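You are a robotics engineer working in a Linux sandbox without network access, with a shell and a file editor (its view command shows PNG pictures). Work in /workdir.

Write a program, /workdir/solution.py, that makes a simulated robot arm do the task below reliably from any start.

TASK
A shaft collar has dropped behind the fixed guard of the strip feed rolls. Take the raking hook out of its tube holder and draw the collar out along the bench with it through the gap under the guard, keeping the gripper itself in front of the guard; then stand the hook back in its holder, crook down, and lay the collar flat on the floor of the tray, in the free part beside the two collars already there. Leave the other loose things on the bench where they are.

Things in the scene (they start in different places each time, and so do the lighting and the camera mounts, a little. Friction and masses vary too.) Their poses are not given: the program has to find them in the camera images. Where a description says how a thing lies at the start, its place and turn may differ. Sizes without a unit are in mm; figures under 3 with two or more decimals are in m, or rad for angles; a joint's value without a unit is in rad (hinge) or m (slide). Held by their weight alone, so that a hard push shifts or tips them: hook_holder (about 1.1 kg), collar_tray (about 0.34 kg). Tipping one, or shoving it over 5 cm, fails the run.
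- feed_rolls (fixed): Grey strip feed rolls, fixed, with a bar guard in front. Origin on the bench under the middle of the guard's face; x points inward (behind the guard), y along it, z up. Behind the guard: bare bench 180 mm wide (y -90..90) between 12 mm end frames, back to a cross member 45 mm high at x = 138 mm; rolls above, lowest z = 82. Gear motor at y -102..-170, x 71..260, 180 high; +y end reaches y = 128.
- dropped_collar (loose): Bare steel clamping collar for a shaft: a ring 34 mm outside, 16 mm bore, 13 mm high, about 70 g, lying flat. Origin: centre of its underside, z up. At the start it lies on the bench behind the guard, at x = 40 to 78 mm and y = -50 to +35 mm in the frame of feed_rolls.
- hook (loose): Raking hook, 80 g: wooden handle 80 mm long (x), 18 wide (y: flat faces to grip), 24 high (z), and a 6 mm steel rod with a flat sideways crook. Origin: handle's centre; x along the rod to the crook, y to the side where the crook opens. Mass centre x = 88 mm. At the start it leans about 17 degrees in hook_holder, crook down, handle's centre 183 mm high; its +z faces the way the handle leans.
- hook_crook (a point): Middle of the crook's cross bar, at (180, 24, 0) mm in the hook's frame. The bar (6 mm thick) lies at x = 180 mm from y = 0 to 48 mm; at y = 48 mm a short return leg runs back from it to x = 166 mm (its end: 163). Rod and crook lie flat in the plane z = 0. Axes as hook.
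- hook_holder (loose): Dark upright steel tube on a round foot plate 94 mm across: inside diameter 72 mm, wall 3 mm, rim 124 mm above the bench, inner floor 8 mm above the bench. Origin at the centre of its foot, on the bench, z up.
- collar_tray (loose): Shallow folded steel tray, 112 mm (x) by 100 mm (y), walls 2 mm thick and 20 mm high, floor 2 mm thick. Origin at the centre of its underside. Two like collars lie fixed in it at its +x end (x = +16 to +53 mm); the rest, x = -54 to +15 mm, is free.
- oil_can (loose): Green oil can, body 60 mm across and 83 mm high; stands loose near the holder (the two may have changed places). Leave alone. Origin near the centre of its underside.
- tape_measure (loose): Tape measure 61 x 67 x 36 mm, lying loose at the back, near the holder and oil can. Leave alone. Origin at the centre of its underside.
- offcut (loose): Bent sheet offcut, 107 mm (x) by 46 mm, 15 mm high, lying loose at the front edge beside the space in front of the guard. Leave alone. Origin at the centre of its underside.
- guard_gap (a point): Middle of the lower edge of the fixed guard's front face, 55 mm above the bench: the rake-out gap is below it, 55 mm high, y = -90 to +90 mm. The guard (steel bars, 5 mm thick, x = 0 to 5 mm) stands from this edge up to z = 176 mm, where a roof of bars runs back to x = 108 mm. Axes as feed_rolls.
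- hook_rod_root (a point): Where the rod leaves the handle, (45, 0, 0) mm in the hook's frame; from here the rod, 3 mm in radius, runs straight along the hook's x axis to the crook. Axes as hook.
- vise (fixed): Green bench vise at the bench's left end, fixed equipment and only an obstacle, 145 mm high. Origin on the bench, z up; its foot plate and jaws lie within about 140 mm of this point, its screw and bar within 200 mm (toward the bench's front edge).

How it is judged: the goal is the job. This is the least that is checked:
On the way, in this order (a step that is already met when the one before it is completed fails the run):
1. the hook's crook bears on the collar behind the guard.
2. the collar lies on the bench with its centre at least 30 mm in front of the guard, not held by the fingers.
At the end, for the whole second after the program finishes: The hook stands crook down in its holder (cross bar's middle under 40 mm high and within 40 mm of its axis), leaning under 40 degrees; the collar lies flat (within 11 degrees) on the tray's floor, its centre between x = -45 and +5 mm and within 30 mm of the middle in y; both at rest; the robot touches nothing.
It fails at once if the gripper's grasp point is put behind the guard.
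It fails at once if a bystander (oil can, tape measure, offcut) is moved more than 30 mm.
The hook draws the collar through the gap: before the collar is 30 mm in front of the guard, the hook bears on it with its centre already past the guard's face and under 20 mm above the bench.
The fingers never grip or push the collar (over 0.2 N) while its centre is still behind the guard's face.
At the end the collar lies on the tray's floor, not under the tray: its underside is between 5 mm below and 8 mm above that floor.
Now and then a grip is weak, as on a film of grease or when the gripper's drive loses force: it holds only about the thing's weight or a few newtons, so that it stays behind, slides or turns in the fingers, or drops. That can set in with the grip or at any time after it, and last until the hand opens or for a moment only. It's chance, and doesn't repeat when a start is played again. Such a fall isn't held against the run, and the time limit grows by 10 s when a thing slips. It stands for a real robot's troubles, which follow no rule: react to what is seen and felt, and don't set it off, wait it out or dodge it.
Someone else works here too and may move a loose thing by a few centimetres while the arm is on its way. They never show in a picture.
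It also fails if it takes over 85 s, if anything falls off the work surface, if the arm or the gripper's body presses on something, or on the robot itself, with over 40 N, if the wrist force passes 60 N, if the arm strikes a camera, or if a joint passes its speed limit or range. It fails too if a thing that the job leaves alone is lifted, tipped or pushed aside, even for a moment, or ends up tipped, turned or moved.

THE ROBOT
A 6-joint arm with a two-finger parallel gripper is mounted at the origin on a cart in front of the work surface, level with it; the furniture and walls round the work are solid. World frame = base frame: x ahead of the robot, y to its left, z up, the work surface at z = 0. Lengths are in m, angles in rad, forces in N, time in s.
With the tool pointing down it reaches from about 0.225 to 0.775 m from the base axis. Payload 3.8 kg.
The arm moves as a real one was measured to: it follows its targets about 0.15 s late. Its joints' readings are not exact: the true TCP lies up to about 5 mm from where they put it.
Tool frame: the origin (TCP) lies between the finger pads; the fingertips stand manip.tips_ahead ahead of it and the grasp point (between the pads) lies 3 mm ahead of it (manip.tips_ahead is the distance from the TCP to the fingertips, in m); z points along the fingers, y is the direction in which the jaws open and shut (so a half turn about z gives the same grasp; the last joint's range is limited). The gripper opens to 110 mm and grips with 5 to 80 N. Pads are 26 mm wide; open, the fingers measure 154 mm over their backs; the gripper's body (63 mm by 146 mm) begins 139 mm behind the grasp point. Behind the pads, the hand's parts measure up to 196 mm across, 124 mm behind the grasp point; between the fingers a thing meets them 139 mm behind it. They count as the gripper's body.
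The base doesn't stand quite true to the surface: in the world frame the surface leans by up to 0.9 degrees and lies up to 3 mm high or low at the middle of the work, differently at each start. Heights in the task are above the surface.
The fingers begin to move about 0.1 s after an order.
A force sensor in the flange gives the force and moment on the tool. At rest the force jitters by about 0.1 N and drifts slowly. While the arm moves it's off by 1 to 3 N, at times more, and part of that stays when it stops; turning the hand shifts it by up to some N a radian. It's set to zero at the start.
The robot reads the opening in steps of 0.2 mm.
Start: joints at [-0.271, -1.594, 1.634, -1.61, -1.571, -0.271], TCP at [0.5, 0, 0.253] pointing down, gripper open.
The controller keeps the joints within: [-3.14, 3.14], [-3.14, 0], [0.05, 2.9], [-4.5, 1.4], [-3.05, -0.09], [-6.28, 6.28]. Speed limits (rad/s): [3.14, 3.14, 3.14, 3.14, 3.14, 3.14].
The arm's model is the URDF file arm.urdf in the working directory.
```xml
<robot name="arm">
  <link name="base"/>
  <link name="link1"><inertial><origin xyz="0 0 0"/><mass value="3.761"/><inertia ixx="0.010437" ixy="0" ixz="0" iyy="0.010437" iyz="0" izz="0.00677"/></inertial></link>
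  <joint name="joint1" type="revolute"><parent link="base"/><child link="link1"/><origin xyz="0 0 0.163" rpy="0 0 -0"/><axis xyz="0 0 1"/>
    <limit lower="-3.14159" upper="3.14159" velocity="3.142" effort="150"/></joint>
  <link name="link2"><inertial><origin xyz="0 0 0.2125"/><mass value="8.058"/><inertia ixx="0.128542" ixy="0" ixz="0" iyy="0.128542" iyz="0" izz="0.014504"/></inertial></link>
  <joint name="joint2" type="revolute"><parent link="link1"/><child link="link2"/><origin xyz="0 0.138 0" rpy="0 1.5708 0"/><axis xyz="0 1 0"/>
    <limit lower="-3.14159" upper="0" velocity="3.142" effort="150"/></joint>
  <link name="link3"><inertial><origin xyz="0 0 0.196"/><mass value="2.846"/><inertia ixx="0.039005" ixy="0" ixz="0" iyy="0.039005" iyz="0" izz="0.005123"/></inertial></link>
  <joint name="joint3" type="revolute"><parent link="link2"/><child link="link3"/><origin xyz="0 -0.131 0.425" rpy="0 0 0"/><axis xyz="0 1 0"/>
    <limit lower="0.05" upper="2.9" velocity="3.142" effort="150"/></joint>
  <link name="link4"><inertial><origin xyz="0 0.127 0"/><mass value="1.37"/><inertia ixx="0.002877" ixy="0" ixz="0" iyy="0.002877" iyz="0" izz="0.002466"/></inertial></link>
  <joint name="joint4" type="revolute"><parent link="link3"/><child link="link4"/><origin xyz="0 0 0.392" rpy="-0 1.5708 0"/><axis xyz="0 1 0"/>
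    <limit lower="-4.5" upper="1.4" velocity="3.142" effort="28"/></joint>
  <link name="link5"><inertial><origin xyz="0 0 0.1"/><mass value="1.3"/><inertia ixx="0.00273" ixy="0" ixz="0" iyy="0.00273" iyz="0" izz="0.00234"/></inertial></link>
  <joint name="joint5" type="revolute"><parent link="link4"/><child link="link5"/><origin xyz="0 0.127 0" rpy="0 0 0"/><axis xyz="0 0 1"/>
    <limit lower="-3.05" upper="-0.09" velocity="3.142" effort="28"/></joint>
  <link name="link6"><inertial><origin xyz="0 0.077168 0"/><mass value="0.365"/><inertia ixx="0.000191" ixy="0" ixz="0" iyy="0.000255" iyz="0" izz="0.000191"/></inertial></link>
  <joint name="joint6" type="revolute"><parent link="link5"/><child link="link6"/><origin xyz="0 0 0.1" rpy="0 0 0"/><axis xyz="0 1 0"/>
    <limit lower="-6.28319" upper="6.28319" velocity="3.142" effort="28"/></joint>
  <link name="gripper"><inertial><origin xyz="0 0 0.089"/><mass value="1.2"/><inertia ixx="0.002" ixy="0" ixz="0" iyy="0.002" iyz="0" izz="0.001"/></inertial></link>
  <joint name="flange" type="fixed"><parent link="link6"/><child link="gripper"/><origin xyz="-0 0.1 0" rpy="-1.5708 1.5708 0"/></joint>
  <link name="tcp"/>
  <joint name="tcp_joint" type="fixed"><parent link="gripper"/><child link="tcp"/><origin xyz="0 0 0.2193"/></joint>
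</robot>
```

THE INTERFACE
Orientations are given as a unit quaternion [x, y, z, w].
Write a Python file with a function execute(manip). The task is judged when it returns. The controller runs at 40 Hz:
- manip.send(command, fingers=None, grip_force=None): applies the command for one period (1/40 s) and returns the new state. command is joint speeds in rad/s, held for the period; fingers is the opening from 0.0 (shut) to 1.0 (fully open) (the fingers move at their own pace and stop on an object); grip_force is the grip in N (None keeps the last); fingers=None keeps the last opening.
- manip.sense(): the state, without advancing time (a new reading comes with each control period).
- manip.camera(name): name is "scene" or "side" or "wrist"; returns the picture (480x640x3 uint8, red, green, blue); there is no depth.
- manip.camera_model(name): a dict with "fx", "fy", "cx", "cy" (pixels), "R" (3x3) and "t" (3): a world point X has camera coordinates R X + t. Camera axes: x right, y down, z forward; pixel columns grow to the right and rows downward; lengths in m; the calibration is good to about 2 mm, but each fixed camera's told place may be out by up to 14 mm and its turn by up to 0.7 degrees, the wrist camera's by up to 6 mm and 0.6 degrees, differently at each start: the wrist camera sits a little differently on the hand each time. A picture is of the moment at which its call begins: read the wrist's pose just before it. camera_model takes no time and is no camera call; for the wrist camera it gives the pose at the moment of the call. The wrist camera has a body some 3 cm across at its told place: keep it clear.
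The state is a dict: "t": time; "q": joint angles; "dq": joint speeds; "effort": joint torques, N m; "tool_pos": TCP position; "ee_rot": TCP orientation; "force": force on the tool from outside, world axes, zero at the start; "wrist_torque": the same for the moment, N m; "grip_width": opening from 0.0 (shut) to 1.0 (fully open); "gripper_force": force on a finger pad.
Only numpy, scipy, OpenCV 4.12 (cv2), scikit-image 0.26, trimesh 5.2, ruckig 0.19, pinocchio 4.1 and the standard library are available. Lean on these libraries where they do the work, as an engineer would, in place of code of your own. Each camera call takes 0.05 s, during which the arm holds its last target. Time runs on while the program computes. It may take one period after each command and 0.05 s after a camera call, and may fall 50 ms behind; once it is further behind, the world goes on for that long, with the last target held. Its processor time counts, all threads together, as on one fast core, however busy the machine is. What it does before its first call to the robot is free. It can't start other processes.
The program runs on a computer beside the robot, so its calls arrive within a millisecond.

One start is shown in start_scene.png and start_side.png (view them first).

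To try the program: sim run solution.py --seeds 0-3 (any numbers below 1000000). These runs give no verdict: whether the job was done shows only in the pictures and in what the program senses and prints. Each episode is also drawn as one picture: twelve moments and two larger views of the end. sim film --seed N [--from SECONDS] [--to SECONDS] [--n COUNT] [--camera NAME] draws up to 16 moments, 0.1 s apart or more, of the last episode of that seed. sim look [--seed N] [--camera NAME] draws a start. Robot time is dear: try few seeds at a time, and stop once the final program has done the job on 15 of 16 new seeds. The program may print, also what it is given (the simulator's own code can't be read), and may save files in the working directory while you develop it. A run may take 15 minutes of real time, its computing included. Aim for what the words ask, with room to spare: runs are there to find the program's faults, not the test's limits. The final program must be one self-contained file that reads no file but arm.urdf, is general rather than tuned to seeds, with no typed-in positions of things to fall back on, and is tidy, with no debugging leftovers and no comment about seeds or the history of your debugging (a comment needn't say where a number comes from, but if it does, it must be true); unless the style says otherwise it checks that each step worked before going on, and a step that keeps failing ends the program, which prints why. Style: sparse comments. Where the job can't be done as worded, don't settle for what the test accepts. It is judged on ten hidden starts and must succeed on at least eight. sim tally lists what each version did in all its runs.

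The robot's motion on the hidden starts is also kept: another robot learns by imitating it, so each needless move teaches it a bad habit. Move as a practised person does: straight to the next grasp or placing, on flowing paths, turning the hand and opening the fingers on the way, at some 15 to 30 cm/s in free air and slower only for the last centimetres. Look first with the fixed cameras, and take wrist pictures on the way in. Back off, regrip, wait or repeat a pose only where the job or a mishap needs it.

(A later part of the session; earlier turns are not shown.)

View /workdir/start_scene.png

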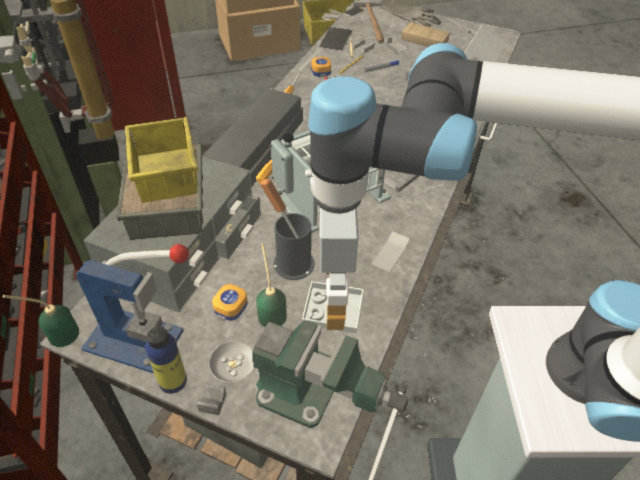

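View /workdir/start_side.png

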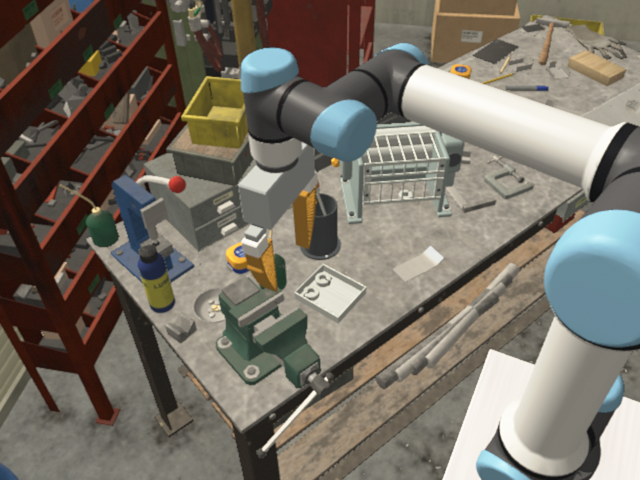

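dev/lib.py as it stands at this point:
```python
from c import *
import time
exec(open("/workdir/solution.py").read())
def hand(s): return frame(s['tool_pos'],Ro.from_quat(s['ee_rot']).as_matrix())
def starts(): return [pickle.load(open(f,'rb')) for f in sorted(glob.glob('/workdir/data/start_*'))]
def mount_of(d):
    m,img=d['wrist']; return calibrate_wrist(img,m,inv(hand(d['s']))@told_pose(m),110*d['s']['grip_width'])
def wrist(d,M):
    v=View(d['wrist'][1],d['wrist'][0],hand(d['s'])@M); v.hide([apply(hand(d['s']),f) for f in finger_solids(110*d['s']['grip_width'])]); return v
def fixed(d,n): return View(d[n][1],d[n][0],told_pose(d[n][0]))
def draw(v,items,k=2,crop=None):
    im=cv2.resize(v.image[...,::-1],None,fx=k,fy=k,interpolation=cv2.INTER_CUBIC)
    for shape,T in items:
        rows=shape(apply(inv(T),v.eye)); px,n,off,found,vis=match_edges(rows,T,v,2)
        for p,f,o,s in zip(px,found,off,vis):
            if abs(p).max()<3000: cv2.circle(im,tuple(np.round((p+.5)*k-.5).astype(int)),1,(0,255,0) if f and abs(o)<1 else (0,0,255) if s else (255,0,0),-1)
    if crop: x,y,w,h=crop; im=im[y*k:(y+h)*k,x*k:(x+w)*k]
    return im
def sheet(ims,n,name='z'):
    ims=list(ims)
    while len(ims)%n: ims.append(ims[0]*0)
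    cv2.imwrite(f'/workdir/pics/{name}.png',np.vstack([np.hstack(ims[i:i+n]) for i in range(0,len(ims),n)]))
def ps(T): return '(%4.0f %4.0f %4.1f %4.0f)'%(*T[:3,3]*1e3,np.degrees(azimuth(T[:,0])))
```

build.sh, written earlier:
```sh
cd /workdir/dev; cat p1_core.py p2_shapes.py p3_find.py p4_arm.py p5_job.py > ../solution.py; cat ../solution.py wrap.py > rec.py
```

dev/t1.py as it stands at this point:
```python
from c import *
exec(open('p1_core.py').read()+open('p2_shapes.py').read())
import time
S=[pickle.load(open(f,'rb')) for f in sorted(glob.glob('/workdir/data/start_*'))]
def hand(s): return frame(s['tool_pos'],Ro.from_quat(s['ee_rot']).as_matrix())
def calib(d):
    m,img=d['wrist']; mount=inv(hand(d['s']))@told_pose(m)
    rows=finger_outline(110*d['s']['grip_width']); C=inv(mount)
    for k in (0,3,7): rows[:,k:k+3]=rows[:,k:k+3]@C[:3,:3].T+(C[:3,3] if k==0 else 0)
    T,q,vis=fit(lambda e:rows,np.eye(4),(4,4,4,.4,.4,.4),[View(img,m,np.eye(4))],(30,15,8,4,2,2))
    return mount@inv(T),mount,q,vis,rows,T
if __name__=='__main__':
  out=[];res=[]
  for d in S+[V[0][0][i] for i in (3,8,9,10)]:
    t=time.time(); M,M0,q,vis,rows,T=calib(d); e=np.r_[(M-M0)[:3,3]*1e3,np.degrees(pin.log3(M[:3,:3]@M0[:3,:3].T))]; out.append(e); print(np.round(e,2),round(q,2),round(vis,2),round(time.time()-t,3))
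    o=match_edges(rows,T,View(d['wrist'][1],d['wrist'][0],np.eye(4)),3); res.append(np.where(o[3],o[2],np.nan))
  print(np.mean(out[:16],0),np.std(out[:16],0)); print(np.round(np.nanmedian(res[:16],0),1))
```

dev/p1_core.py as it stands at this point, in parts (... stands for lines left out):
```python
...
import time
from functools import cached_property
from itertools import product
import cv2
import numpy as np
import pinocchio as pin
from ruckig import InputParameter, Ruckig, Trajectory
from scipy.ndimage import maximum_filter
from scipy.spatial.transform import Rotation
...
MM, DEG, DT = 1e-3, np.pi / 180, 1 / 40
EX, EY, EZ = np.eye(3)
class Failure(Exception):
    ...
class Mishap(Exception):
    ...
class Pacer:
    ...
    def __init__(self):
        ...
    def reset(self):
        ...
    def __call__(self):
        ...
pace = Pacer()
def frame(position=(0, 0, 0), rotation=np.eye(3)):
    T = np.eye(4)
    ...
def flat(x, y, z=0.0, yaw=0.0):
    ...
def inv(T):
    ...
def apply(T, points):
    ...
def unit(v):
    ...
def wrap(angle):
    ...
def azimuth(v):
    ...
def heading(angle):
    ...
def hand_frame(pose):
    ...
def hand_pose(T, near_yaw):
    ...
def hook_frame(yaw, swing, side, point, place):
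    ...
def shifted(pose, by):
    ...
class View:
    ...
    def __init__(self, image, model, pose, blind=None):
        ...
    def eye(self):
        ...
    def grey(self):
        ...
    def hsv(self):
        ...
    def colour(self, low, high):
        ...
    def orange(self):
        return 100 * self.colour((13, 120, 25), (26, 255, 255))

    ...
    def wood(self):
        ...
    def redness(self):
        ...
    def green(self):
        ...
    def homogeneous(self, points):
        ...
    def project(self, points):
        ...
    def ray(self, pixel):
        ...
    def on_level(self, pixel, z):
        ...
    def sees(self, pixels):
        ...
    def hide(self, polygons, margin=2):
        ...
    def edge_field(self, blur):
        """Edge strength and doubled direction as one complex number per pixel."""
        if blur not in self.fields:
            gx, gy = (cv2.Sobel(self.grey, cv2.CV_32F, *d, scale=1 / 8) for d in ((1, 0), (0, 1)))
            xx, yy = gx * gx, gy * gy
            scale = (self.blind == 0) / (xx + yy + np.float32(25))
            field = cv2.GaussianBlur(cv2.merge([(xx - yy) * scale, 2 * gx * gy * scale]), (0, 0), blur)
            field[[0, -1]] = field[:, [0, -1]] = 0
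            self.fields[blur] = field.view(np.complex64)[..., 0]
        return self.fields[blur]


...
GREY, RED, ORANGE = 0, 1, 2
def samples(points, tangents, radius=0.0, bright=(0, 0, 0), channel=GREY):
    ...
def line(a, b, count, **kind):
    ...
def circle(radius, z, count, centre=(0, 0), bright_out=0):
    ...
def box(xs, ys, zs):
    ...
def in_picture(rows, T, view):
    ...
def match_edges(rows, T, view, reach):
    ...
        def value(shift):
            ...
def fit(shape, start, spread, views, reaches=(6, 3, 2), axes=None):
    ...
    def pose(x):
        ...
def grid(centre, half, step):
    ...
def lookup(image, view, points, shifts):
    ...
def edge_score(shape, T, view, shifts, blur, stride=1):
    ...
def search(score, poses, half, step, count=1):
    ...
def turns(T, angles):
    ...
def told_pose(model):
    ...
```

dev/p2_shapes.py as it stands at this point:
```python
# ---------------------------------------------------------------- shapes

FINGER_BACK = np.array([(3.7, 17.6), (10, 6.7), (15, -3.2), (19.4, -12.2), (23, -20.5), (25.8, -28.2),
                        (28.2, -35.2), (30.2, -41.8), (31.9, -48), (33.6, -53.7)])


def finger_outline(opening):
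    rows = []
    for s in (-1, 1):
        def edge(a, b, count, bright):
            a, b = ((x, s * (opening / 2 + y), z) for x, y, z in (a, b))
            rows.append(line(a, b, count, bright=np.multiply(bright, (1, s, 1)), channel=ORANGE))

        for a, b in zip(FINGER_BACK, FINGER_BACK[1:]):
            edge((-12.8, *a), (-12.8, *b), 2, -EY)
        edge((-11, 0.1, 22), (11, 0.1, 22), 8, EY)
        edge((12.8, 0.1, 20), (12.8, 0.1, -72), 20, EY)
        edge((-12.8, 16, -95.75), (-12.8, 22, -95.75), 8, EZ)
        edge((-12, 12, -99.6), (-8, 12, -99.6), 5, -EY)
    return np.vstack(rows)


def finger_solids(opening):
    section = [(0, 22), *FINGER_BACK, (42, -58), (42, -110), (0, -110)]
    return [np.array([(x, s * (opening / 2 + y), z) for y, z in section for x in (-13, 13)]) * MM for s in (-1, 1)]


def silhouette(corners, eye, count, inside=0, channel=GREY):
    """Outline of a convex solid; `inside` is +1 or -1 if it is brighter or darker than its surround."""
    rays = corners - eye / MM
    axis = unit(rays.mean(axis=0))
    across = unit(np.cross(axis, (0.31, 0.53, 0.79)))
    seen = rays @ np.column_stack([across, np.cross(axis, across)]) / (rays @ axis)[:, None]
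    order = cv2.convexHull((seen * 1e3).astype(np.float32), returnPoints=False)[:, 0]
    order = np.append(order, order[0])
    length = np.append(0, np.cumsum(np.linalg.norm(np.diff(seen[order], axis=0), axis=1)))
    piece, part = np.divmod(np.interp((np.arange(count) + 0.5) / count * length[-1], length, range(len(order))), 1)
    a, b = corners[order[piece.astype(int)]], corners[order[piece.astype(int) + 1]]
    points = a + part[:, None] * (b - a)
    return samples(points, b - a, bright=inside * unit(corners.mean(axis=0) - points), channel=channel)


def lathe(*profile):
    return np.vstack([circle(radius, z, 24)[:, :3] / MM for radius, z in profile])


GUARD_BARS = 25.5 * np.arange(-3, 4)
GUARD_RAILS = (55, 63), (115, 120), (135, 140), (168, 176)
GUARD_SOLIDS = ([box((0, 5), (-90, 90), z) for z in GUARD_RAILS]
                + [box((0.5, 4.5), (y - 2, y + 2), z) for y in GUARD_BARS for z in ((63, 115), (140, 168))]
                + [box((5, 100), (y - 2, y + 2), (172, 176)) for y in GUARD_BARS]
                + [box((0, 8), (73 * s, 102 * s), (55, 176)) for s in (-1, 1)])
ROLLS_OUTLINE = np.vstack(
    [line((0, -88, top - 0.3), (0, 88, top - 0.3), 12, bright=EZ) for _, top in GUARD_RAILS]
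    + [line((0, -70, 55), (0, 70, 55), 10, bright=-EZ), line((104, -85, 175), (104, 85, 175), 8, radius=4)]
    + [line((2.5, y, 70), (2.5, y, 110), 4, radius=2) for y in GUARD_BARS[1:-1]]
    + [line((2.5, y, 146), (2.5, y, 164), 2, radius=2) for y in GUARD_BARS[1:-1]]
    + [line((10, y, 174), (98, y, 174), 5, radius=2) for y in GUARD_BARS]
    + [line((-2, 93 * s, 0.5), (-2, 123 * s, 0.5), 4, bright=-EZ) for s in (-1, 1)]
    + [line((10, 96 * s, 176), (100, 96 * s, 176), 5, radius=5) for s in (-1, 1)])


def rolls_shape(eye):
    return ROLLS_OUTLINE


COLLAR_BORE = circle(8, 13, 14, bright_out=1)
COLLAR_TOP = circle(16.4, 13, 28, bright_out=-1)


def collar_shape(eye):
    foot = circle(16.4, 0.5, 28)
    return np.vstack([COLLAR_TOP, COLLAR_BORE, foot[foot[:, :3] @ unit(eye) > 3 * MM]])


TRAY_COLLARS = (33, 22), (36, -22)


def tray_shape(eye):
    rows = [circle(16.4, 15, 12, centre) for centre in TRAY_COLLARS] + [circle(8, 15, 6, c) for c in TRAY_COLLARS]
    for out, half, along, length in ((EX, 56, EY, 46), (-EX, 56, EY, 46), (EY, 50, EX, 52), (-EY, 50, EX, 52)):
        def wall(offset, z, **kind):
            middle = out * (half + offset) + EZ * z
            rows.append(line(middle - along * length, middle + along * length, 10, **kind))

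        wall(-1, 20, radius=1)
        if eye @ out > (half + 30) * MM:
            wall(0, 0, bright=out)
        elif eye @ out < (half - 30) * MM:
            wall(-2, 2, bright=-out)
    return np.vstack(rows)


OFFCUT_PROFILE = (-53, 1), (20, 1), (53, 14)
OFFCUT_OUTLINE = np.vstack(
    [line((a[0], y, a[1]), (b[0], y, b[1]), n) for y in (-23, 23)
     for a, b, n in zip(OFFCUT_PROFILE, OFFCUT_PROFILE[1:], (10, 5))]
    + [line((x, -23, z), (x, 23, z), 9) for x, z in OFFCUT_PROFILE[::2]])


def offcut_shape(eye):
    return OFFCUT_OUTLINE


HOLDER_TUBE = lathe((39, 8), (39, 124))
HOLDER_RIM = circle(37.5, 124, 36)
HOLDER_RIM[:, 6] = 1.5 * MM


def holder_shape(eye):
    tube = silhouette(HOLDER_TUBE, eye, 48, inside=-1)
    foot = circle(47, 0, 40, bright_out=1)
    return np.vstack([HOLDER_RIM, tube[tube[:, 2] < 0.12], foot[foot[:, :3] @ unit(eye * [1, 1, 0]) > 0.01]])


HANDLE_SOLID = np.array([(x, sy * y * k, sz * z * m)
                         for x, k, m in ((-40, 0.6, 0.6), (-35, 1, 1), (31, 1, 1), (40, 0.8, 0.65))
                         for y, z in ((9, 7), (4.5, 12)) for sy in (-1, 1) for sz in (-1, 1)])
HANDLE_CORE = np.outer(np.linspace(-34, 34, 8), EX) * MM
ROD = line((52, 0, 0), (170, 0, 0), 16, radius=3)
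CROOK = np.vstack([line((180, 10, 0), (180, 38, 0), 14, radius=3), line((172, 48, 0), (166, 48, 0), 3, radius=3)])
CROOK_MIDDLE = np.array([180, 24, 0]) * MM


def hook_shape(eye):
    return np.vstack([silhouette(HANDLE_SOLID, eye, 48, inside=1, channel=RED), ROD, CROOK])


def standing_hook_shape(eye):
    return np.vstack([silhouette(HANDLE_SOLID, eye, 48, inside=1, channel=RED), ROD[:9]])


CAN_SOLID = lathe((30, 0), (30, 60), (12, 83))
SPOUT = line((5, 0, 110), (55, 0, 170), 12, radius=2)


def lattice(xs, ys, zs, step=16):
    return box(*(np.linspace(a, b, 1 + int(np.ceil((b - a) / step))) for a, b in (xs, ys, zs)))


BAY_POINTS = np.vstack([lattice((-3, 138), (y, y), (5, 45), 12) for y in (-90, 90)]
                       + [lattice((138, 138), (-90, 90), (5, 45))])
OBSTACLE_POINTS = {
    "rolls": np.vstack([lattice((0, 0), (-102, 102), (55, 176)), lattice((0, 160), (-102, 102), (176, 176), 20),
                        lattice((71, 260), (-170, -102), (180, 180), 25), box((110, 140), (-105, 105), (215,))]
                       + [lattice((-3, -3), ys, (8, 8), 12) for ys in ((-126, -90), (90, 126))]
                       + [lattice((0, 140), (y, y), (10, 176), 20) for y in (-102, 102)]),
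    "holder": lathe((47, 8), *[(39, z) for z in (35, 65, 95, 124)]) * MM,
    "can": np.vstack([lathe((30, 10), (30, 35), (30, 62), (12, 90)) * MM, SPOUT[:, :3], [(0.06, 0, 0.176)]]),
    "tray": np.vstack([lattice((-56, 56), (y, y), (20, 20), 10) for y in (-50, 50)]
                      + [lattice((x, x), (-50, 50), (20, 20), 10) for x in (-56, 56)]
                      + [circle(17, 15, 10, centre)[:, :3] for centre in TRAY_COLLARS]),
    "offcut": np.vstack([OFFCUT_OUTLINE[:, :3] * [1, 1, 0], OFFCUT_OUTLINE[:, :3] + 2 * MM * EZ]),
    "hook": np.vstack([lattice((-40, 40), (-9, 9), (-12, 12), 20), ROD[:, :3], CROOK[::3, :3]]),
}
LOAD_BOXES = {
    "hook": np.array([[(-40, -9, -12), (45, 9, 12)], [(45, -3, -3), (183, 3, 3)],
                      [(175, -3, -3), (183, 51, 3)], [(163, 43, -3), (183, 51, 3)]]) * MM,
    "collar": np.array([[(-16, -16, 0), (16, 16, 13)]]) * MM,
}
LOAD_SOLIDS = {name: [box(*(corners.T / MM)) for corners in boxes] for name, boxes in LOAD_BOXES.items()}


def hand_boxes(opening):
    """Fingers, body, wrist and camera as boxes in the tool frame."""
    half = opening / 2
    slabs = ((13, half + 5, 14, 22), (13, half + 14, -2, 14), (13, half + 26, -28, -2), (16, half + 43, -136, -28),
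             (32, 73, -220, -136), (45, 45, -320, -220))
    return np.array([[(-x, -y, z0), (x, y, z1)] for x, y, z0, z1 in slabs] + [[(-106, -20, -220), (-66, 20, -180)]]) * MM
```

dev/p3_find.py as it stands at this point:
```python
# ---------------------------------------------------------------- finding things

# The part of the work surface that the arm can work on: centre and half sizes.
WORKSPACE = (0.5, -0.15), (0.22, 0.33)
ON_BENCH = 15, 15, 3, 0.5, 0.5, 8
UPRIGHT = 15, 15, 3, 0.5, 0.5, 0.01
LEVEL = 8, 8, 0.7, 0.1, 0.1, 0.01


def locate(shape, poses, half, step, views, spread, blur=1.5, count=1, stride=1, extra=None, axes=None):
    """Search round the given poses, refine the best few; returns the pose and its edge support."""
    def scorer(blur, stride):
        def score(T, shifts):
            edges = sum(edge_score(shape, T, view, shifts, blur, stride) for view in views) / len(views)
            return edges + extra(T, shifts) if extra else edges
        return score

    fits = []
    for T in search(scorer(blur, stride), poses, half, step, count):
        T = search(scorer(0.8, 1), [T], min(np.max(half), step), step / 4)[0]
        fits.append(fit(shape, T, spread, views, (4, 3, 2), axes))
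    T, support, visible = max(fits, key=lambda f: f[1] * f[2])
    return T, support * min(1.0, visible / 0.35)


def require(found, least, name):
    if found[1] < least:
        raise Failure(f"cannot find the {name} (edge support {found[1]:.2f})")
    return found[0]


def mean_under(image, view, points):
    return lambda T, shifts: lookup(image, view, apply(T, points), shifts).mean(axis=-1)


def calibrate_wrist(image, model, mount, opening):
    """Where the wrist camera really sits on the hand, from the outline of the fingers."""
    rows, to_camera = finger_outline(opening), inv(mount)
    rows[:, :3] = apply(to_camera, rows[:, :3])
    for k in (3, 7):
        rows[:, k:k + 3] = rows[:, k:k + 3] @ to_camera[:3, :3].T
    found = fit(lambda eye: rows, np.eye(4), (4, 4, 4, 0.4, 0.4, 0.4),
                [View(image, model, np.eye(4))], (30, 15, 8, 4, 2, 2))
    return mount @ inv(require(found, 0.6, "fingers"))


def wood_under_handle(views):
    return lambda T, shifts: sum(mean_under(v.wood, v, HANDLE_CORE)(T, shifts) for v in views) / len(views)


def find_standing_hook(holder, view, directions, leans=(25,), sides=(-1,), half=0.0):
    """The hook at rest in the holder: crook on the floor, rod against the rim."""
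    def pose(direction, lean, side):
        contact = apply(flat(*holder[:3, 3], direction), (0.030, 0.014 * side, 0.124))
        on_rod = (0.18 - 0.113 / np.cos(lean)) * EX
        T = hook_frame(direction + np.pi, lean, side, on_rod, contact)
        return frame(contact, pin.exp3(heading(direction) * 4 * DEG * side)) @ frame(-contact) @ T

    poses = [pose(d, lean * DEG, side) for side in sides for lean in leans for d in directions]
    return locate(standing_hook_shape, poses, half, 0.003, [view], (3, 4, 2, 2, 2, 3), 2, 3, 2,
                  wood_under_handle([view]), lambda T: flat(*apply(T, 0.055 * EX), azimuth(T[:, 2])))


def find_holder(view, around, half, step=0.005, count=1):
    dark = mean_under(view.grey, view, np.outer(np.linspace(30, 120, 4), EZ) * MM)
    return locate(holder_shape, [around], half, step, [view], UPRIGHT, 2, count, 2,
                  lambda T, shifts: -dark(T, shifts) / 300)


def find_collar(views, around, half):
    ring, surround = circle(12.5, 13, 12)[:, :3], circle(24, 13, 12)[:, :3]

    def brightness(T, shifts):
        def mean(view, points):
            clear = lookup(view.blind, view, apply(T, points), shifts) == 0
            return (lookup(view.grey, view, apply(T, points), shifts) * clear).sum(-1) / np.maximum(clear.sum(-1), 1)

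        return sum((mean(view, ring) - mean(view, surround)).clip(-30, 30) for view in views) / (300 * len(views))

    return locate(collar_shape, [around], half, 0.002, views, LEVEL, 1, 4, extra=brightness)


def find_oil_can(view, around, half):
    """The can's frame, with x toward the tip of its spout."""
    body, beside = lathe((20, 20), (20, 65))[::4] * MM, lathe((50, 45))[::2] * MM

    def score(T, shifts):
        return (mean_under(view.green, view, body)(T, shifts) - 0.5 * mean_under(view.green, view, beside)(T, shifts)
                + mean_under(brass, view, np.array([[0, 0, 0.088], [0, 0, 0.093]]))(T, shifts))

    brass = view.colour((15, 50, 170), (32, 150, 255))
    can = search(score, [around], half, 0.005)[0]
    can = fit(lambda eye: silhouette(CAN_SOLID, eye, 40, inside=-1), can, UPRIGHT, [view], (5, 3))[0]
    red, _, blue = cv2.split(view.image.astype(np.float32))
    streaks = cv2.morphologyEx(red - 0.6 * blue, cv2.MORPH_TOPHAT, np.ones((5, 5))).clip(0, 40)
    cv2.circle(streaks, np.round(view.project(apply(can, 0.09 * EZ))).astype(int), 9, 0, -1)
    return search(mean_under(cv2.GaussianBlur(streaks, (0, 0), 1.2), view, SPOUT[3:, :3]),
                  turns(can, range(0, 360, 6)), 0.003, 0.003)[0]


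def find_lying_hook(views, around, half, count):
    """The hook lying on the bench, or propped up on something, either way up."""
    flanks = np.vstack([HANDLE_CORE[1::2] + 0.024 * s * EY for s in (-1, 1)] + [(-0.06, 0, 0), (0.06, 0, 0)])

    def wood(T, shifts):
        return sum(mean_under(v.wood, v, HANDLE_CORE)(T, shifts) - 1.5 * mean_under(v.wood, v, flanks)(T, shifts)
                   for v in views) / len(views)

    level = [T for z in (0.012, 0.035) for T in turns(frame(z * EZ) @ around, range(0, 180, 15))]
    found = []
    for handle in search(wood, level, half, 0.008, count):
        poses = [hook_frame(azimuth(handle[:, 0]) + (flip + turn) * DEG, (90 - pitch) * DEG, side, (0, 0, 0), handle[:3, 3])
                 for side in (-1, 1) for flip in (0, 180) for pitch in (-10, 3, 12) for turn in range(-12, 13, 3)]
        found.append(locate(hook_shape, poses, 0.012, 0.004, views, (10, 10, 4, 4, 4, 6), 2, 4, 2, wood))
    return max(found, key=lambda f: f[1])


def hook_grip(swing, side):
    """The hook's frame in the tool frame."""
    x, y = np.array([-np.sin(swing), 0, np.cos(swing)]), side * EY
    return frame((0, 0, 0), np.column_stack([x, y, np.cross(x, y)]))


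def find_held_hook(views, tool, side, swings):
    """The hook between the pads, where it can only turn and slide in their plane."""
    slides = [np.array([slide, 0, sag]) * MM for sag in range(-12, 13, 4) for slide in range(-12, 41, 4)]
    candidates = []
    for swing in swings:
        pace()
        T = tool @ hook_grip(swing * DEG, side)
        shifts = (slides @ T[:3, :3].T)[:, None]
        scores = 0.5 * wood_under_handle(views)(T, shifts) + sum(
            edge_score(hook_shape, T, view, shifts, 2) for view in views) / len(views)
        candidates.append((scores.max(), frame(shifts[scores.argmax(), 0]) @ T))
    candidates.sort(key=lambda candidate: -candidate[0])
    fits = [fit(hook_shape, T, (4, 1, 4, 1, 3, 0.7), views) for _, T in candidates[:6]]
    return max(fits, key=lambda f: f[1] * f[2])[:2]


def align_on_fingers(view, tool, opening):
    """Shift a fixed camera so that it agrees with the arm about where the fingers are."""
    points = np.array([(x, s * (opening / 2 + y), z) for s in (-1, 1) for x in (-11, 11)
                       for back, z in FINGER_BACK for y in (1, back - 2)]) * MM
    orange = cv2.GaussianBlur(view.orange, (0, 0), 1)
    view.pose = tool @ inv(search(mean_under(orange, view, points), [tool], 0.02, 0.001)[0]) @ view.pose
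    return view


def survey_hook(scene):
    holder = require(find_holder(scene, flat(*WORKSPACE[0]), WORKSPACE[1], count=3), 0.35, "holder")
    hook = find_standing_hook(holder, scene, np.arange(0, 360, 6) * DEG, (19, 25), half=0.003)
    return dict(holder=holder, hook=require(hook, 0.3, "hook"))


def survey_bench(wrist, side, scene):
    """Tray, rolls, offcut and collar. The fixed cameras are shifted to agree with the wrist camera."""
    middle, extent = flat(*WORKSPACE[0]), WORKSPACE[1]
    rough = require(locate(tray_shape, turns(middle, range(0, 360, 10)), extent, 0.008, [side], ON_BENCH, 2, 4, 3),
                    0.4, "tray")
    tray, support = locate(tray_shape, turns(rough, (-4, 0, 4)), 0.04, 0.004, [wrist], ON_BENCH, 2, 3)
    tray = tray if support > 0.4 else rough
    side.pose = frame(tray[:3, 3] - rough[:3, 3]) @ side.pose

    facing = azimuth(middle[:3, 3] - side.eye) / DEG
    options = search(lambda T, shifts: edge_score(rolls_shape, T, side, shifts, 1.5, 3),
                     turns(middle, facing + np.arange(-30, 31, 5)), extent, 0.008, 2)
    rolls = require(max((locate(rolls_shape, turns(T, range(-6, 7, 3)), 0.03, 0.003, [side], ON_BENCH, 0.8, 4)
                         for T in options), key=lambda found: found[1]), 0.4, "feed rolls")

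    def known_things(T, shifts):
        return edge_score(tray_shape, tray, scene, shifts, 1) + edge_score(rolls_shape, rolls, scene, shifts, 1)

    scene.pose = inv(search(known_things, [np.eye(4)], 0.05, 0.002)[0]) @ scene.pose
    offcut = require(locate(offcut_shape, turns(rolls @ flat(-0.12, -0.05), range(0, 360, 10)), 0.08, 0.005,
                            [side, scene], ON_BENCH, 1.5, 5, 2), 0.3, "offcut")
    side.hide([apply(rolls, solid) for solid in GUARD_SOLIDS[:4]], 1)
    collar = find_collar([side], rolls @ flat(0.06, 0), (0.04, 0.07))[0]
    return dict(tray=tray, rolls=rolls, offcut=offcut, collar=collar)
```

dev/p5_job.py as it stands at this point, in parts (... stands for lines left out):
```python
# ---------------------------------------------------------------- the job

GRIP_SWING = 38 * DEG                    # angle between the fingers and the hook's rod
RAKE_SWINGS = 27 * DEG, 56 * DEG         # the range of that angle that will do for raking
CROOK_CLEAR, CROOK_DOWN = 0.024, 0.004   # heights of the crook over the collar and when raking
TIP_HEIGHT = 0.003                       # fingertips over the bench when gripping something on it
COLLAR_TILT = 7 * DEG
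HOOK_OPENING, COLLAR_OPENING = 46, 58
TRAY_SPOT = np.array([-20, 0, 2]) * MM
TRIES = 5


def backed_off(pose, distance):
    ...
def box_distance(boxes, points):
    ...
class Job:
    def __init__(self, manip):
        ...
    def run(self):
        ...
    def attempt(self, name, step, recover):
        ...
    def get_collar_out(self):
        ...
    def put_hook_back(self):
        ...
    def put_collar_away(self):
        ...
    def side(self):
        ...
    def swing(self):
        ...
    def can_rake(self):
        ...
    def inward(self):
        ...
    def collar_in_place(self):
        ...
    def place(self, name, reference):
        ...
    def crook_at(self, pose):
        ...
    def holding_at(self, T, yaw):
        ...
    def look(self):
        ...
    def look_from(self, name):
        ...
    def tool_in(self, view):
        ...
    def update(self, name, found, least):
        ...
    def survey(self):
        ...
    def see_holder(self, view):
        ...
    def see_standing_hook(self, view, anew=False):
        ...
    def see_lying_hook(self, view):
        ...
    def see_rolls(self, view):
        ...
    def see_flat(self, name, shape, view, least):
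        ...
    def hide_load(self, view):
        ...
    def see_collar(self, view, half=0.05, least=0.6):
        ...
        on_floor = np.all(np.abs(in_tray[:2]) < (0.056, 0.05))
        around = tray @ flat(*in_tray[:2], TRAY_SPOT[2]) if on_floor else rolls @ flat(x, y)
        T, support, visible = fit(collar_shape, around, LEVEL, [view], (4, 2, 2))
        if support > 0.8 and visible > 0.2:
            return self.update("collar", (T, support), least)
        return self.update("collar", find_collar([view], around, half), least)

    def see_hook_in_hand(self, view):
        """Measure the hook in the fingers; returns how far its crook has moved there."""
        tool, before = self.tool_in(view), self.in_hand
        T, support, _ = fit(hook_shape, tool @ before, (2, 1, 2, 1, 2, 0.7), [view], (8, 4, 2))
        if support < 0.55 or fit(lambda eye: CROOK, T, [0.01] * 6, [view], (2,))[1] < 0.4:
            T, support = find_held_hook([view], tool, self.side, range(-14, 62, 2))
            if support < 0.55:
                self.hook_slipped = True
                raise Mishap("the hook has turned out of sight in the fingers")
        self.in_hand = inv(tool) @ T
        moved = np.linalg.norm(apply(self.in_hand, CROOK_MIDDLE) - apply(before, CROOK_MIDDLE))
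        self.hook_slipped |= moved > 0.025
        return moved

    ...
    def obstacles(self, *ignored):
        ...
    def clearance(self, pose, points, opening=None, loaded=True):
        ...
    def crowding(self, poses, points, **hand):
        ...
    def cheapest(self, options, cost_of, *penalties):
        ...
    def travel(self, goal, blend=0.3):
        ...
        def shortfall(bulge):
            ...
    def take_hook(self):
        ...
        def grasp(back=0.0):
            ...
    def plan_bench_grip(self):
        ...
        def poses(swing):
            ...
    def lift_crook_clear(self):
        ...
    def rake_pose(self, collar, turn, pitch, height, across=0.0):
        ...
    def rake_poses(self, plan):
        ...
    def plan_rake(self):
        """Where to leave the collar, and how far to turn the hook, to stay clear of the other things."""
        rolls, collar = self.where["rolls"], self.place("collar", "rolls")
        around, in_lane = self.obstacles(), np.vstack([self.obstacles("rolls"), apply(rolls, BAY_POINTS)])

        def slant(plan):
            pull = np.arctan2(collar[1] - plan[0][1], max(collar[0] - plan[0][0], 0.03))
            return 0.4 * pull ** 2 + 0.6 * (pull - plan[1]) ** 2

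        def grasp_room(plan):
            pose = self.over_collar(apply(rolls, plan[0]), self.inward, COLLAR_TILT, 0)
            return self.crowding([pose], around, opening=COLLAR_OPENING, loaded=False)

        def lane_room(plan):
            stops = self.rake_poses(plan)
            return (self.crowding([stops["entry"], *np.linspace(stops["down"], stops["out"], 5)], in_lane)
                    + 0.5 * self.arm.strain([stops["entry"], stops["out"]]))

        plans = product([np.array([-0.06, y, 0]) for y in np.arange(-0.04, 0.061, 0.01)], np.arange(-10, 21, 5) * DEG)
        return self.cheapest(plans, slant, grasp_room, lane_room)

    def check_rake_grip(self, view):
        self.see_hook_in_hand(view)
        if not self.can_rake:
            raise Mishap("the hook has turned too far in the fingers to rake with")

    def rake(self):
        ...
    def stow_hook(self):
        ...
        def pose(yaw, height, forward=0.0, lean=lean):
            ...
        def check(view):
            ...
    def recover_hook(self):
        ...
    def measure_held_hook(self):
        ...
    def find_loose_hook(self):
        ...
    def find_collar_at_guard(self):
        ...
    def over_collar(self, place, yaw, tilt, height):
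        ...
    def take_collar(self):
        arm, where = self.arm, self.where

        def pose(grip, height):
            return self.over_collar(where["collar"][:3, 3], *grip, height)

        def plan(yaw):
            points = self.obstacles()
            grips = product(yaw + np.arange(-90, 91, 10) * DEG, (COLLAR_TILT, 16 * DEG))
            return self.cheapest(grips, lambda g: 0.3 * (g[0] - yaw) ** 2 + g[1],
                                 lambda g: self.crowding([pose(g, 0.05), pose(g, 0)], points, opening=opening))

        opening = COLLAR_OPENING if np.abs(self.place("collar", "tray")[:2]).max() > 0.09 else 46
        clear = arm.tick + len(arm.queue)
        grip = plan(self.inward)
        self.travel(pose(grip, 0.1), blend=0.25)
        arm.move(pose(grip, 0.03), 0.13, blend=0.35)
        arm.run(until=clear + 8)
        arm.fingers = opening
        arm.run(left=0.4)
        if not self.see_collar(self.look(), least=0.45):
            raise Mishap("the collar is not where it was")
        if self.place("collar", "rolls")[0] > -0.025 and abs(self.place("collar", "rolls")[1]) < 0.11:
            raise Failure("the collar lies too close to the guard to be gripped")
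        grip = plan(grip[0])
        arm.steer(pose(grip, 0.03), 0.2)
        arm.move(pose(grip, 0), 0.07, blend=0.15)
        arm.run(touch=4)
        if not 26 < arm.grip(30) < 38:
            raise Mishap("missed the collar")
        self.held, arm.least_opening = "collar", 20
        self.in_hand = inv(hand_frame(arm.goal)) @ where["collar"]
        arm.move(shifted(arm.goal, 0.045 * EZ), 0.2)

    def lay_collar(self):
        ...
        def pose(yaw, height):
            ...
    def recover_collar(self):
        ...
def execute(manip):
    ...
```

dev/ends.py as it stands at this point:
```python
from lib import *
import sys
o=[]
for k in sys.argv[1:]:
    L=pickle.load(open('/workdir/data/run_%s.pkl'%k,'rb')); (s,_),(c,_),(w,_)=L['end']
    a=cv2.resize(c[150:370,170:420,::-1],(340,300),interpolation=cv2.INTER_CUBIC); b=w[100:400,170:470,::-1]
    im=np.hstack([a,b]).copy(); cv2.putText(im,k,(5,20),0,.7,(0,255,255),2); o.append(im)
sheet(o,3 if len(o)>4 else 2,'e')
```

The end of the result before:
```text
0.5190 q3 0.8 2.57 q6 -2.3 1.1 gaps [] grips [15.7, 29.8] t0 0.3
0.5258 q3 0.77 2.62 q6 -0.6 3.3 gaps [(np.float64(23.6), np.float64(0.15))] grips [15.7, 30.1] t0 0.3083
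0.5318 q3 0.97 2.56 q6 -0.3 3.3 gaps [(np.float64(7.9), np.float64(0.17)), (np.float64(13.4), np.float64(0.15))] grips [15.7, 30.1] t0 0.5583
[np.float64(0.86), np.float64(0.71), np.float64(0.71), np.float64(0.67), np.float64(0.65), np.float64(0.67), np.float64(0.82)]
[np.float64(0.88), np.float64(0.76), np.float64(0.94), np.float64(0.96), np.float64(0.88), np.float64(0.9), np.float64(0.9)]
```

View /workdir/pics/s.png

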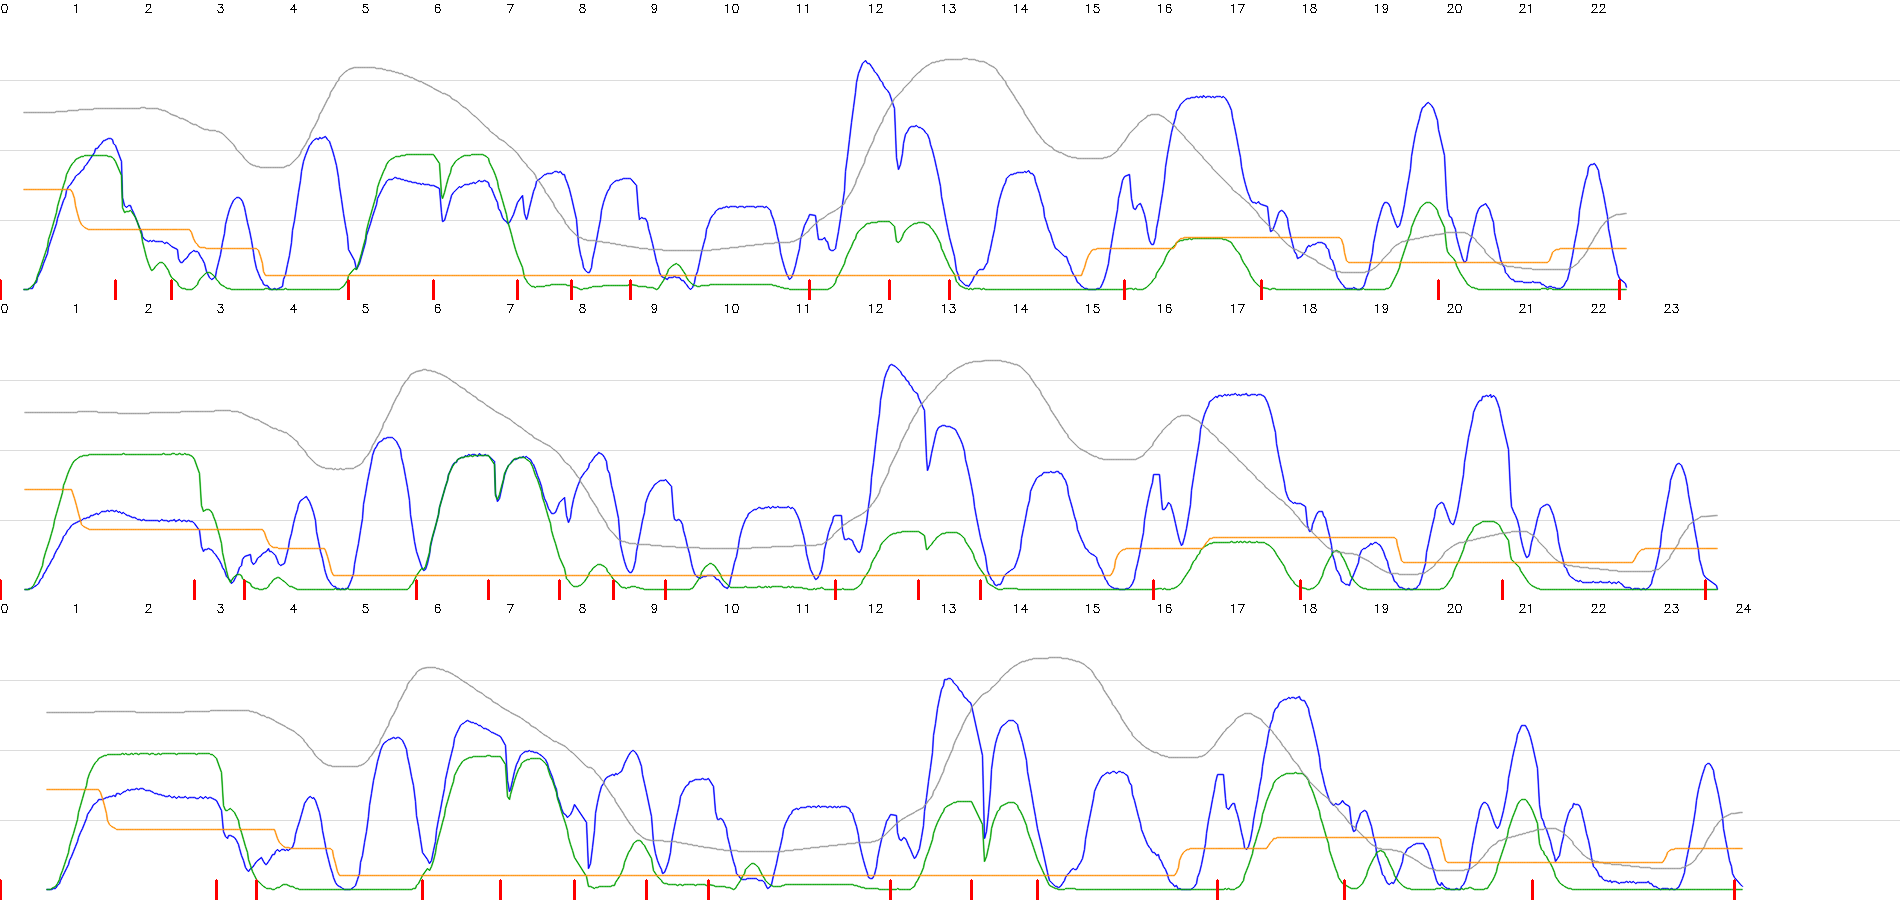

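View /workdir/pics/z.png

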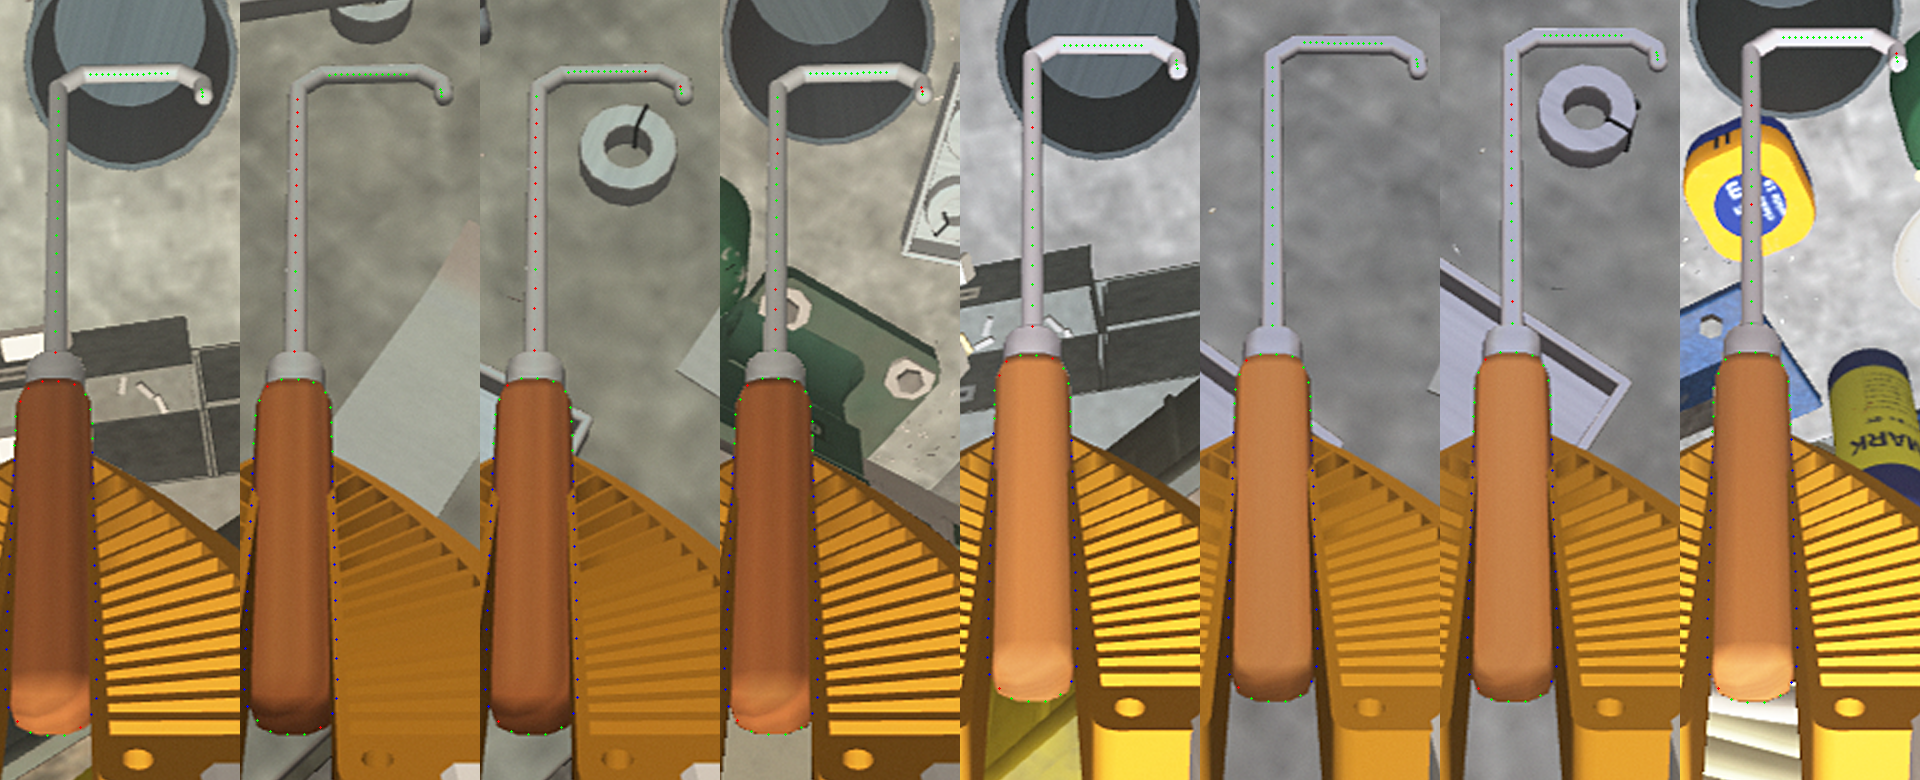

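```bash
cd /workdir/dev; python - <<'E'
s=open('p1_core.py').read()
s=s.replace("(26, 255, 255)","(31, 255, 255)")
s=s.replace('''        if blur not in self.fields:
''','''        if blur not in self.fields:
            pace()
''')
open('p1_core.py','w').write(s)
s=open('p2_shapes.py').read()
s=s.replace('''def standing_hook_shape''','''def held_hook_shape(eye):
    return np.vstack([silhouette(HANDLE_SOLID, eye, 80, inside=1, channel=RED), ROD[::3], CROOK])


def handle_ends_shape(eye):
    rows = silhouette(HANDLE_SOLID, eye, 200, inside=1, channel=RED)
    return rows[np.abs(rows[:, 4]) > 0.9]


def standing_hook_shape''')
open('p2_shapes.py','w').write(s)
s=open('p3_find.py').read()
s=s.replace('''def require(''','''def support_at(shape, T, view):
    _, _, offsets, found, visible = match_edges(shape(apply(inv(T), view.eye)), T, view, 3)
    return np.sum(found & (np.abs(offsets) < 1.5)) / max(visible.sum(), 5)


def require(''')
open('p3_find.py','w').write(s)
s=open('p5_job.py').read()
i=s.index('        T, support, _ = fit(hook_shape, tool @ before'); j=s.index('        self.in_hand = inv(tool) @ T')
s=s[:i]+'''        T = fit(held_hook_shape, tool @ before, (2, 1, 2, 1, 2, 0.7), [view], (8, 4, 2))[0]
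        if min(support_at(crook_shape, T, view), support_at(handle_ends_shape, T, view)) < 0.4:
            if support_at(handle_ends_shape, tool @ before, view) > 0.7:
                return 0.0
            T, support = find_held_hook([view], tool, self.side, range(-14, 62, 2))
            if min(support, support_at(crook_shape, T, view)) < 0.5:
                self.hook_slipped = True
                raise Mishap("the hook has turned out of sight in the fingers")
'''+s[j:]
s=s.replace('''            pose = self.over_collar(apply(rolls, plan[0]), self.inward, COLLAR_TILT, 0)
            return self.crowding([pose], around, opening=COLLAR_OPENING, loaded=False)
''','''            return min(self.crowding([self.over_collar(apply(rolls, out), self.inward + turn * DEG, COLLAR_TILT, 0)],
                                     around, opening=COLLAR_OPENING, loaded=False) for turn in (-20, 0, 20))
''').replace("def grasp_room(plan)","def grasp_room(out)")
s=s.replace('''        plans = product([np.array([-0.06, y, 0]) for y in np.arange(-0.04, 0.061, 0.01)], np.arange(-10, 21, 5) * DEG)
        return self.cheapest(plans, slant, grasp_room, lane_room)''','''        room = {(-0.06, y, 0): grasp_room((-0.06, y, 0)) for y in np.arange(-0.04, 0.061, 0.01)}
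        return self.cheapest(product(room, np.arange(-15, 21, 5) * DEG), lambda plan: slant(plan) + room[plan[0]],
                             lane_room)''')
s=s.replace("TIP_HEIGHT = 0.003 ","TIP_HEIGHT = 0.002 ").replace("26 < arm.grip(30) < 38","23 < arm.grip(30) < 38").replace('"collar", 20','"collar", 16')
open('p5_job.py','w').write(s)
s=open('p2_shapes.py').read()
s=s.replace('''def handle_ends_shape''','''def crook_shape(eye):
    return CROOK


def handle_ends_shape''')
open('p2_shapes.py','w').write(s)
E
cat > inject.py <<'E'


# ---- fault injection
import os, json
_exec2=execute
class _Proxy:
    def __init__(s,m,sc): s.m,s.sc,s.t0,s.done=m,sc,None,False; s.tips_ahead=m.tips_ahead; s.camera,s.camera_model,s.sense=m.camera,m.camera_model,m.sense
    def send(s,c,f,g):
        phase,delay,kind,dur=s.sc; t=_now()
        if s.t0 is not None and not s.done and t>s.t0+delay:
            if f>0 or t>s.t0+delay+dur: s.done=True
            elif kind=='drop': f=(38 if 'collar' in phase else 22)/110
            elif kind=='loose': f,g=17.75/110,5
        return s.m.send(c,f,g)
def execute(manip):
    for k,sc in enumerate(json.load(open('/workdir/dev/scen.json'))):
        try: os.close(os.open('/workdir/dev/claim_%d'%k,os.O_CREAT|os.O_EXCL)); break
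        except FileExistsError: pass
    print('scenario',sc); p=_Proxy(manip,sc); f=getattr(Job,sc[0])
    def g(self):
        if p.t0 is None: p.t0=_now()
        return f(self)
    setattr(Job,sc[0],g)
    try: _exec2(p)
    finally: setattr(Job,sc[0],f)
E
echo 'cat rec.py inject.py > inj.py; rm -f claim_*' >> build.sh; sh build.sh
python - <<'E'
from lib import *
for k in ('0.5573','0.5318','0.5190','0.5258'):
  L=pickle.load(open('/workdir/data/run_%s.pkl'%k,'rb')); F=[f for f in L['fits'] if f[1]=='see_hook_in_hand' and len(f[4][0][4])>30]; r=[]
  for t,c,T,q,vs in F:
    im,m,pose,blind,rows=vs[0]; v=View(im,m,pose,blind); T=fit(held_hook_shape,T,(2,1,2,1,2,.7),[v],(8,4,2))[0]
    r.append('%.2f/%.2f(%.2f)'%(support_at(crook_shape,T,v),support_at(handle_ends_shape,T,v),support_at(handle_ends_shape,T@frame(rotation=pin.exp3(EY*3*DEG)),v)))
  print(*r)
E
echo '[["rake",1.4,"loose",99],["rake",2.7,"drop",0.35],["rake",5.9,"drop",0.35],["lay_collar",0.6,"drop",0.3]]' > scen.json; cd ..; sim run dev/inj.py --seeds 5-8
```

```text
1.00/1.00(0.71) 0.71/1.00(0.43) 0.76/1.00(0.43) 0.94/1.00(0.43) 1.00/1.00(0.43) 0.82/1.00(0.43) 0.94/1.00(0.43)
1.00/1.00(0.43) 0.94/1.00(0.43) 0.94/1.00(0.43) 1.00/1.00(0.43) 1.00/1.00(0.43) 0.94/1.00(0.43) 0.94/1.00(0.43)
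1.00/1.00(0.43) 1.00/1.00(0.43) 1.00/1.00(0.43) 0.82/1.00(0.43) 1.00/1.00(0.43) 1.00/1.00(0.43) 0.88/1.00(0.43)
1.00/1.00(0.86) 1.00/1.00(0.86) 0.65/1.00(0.43) 0.65/1.00(0.43) 1.00/1.00(0.43) 0.88/1.00(0.43) 0.94/1.00(0.43)
seed 5: ran (40.04 s, 0.32 s of it while the program computed)
  peaks (forces smoothed over 0.04 s; joint_speed as a share of its limit): {'wrist_N': 7.47, 'joint_speed': 0.66}
  printed:
    scenario ['lay_collar', 0.6, 'drop', 0.3]
    21.6 s, trying to lay the collar in the tray: the load slipped out of the fingers
    25.9 s, trying to lay the collar in the tray: missed the collar
    28.7 s, trying to lay the collar in the tray: the collar is not where it was
    log 0.5527 t 38.5
seed 6: ran (31.55 s, 0.3 s of it while the program computed)
  peaks (forces smoothed over 0.04 s; joint_speed as a share of its limit): {'wrist_N': 8.24, 'joint_speed': 0.67}
  printed:
    scenario ['rake', 2.7, 'drop', 0.35]
    6.9 s, trying to rake the collar out: the load slipped out of the fingers
    13.2 s, trying to rake the collar out: the hook is not where it was
    23.0 s, trying to rake the collar out: the hook has turned out of sight in the fingers
    28.4 s, trying to rake the collar out: cannot make out the holder
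    29.6 s, trying to rake the collar out: cannot make out the holder
    Stopped: could not rake the collar out in 5 tries
    log 0.5584 t 30.1
seed 7: ran (36.49 s, 0.49 s of it while the program computed)
  peaks (forces smoothed over 0.04 s; joint_speed as a share of its limit): {'wrist_N': 8.97, 'joint_speed': 0.65}
  printed:
    scenario ['rake', 1.4, 'loose', 99]
    7.4 s, trying to rake the collar out: the hook has turned too far in the fingers to rake with
    log 0.5248 t 34.7
seed 8: ran (39.41 s, 0.26 s of it while the program computed)
  peaks (forces smoothed over 0.04 s; joint_speed as a share of its limit): {'wrist_N': 6.63, 'joint_speed': 0.69}; upsets: ['collar_tray was moved 16 mm at 7.1 s']
  printed:
    scenario ['rake', 5.9, 'drop', 0.35]
    10.0 s, trying to rake the collar out: the load slipped out of the fingers
    log 0.5423 t 37.9
seed 5 drawn, picture: /workdir/pics/film_32_5.png
seed 6 drawn, picture: /workdir/pics/film_32_6.png
seed 7 drawn, picture: /workdir/pics/film_32_7.png
seed 8 drawn, picture: /workdir/pics/film_32_8.png
4 run
```

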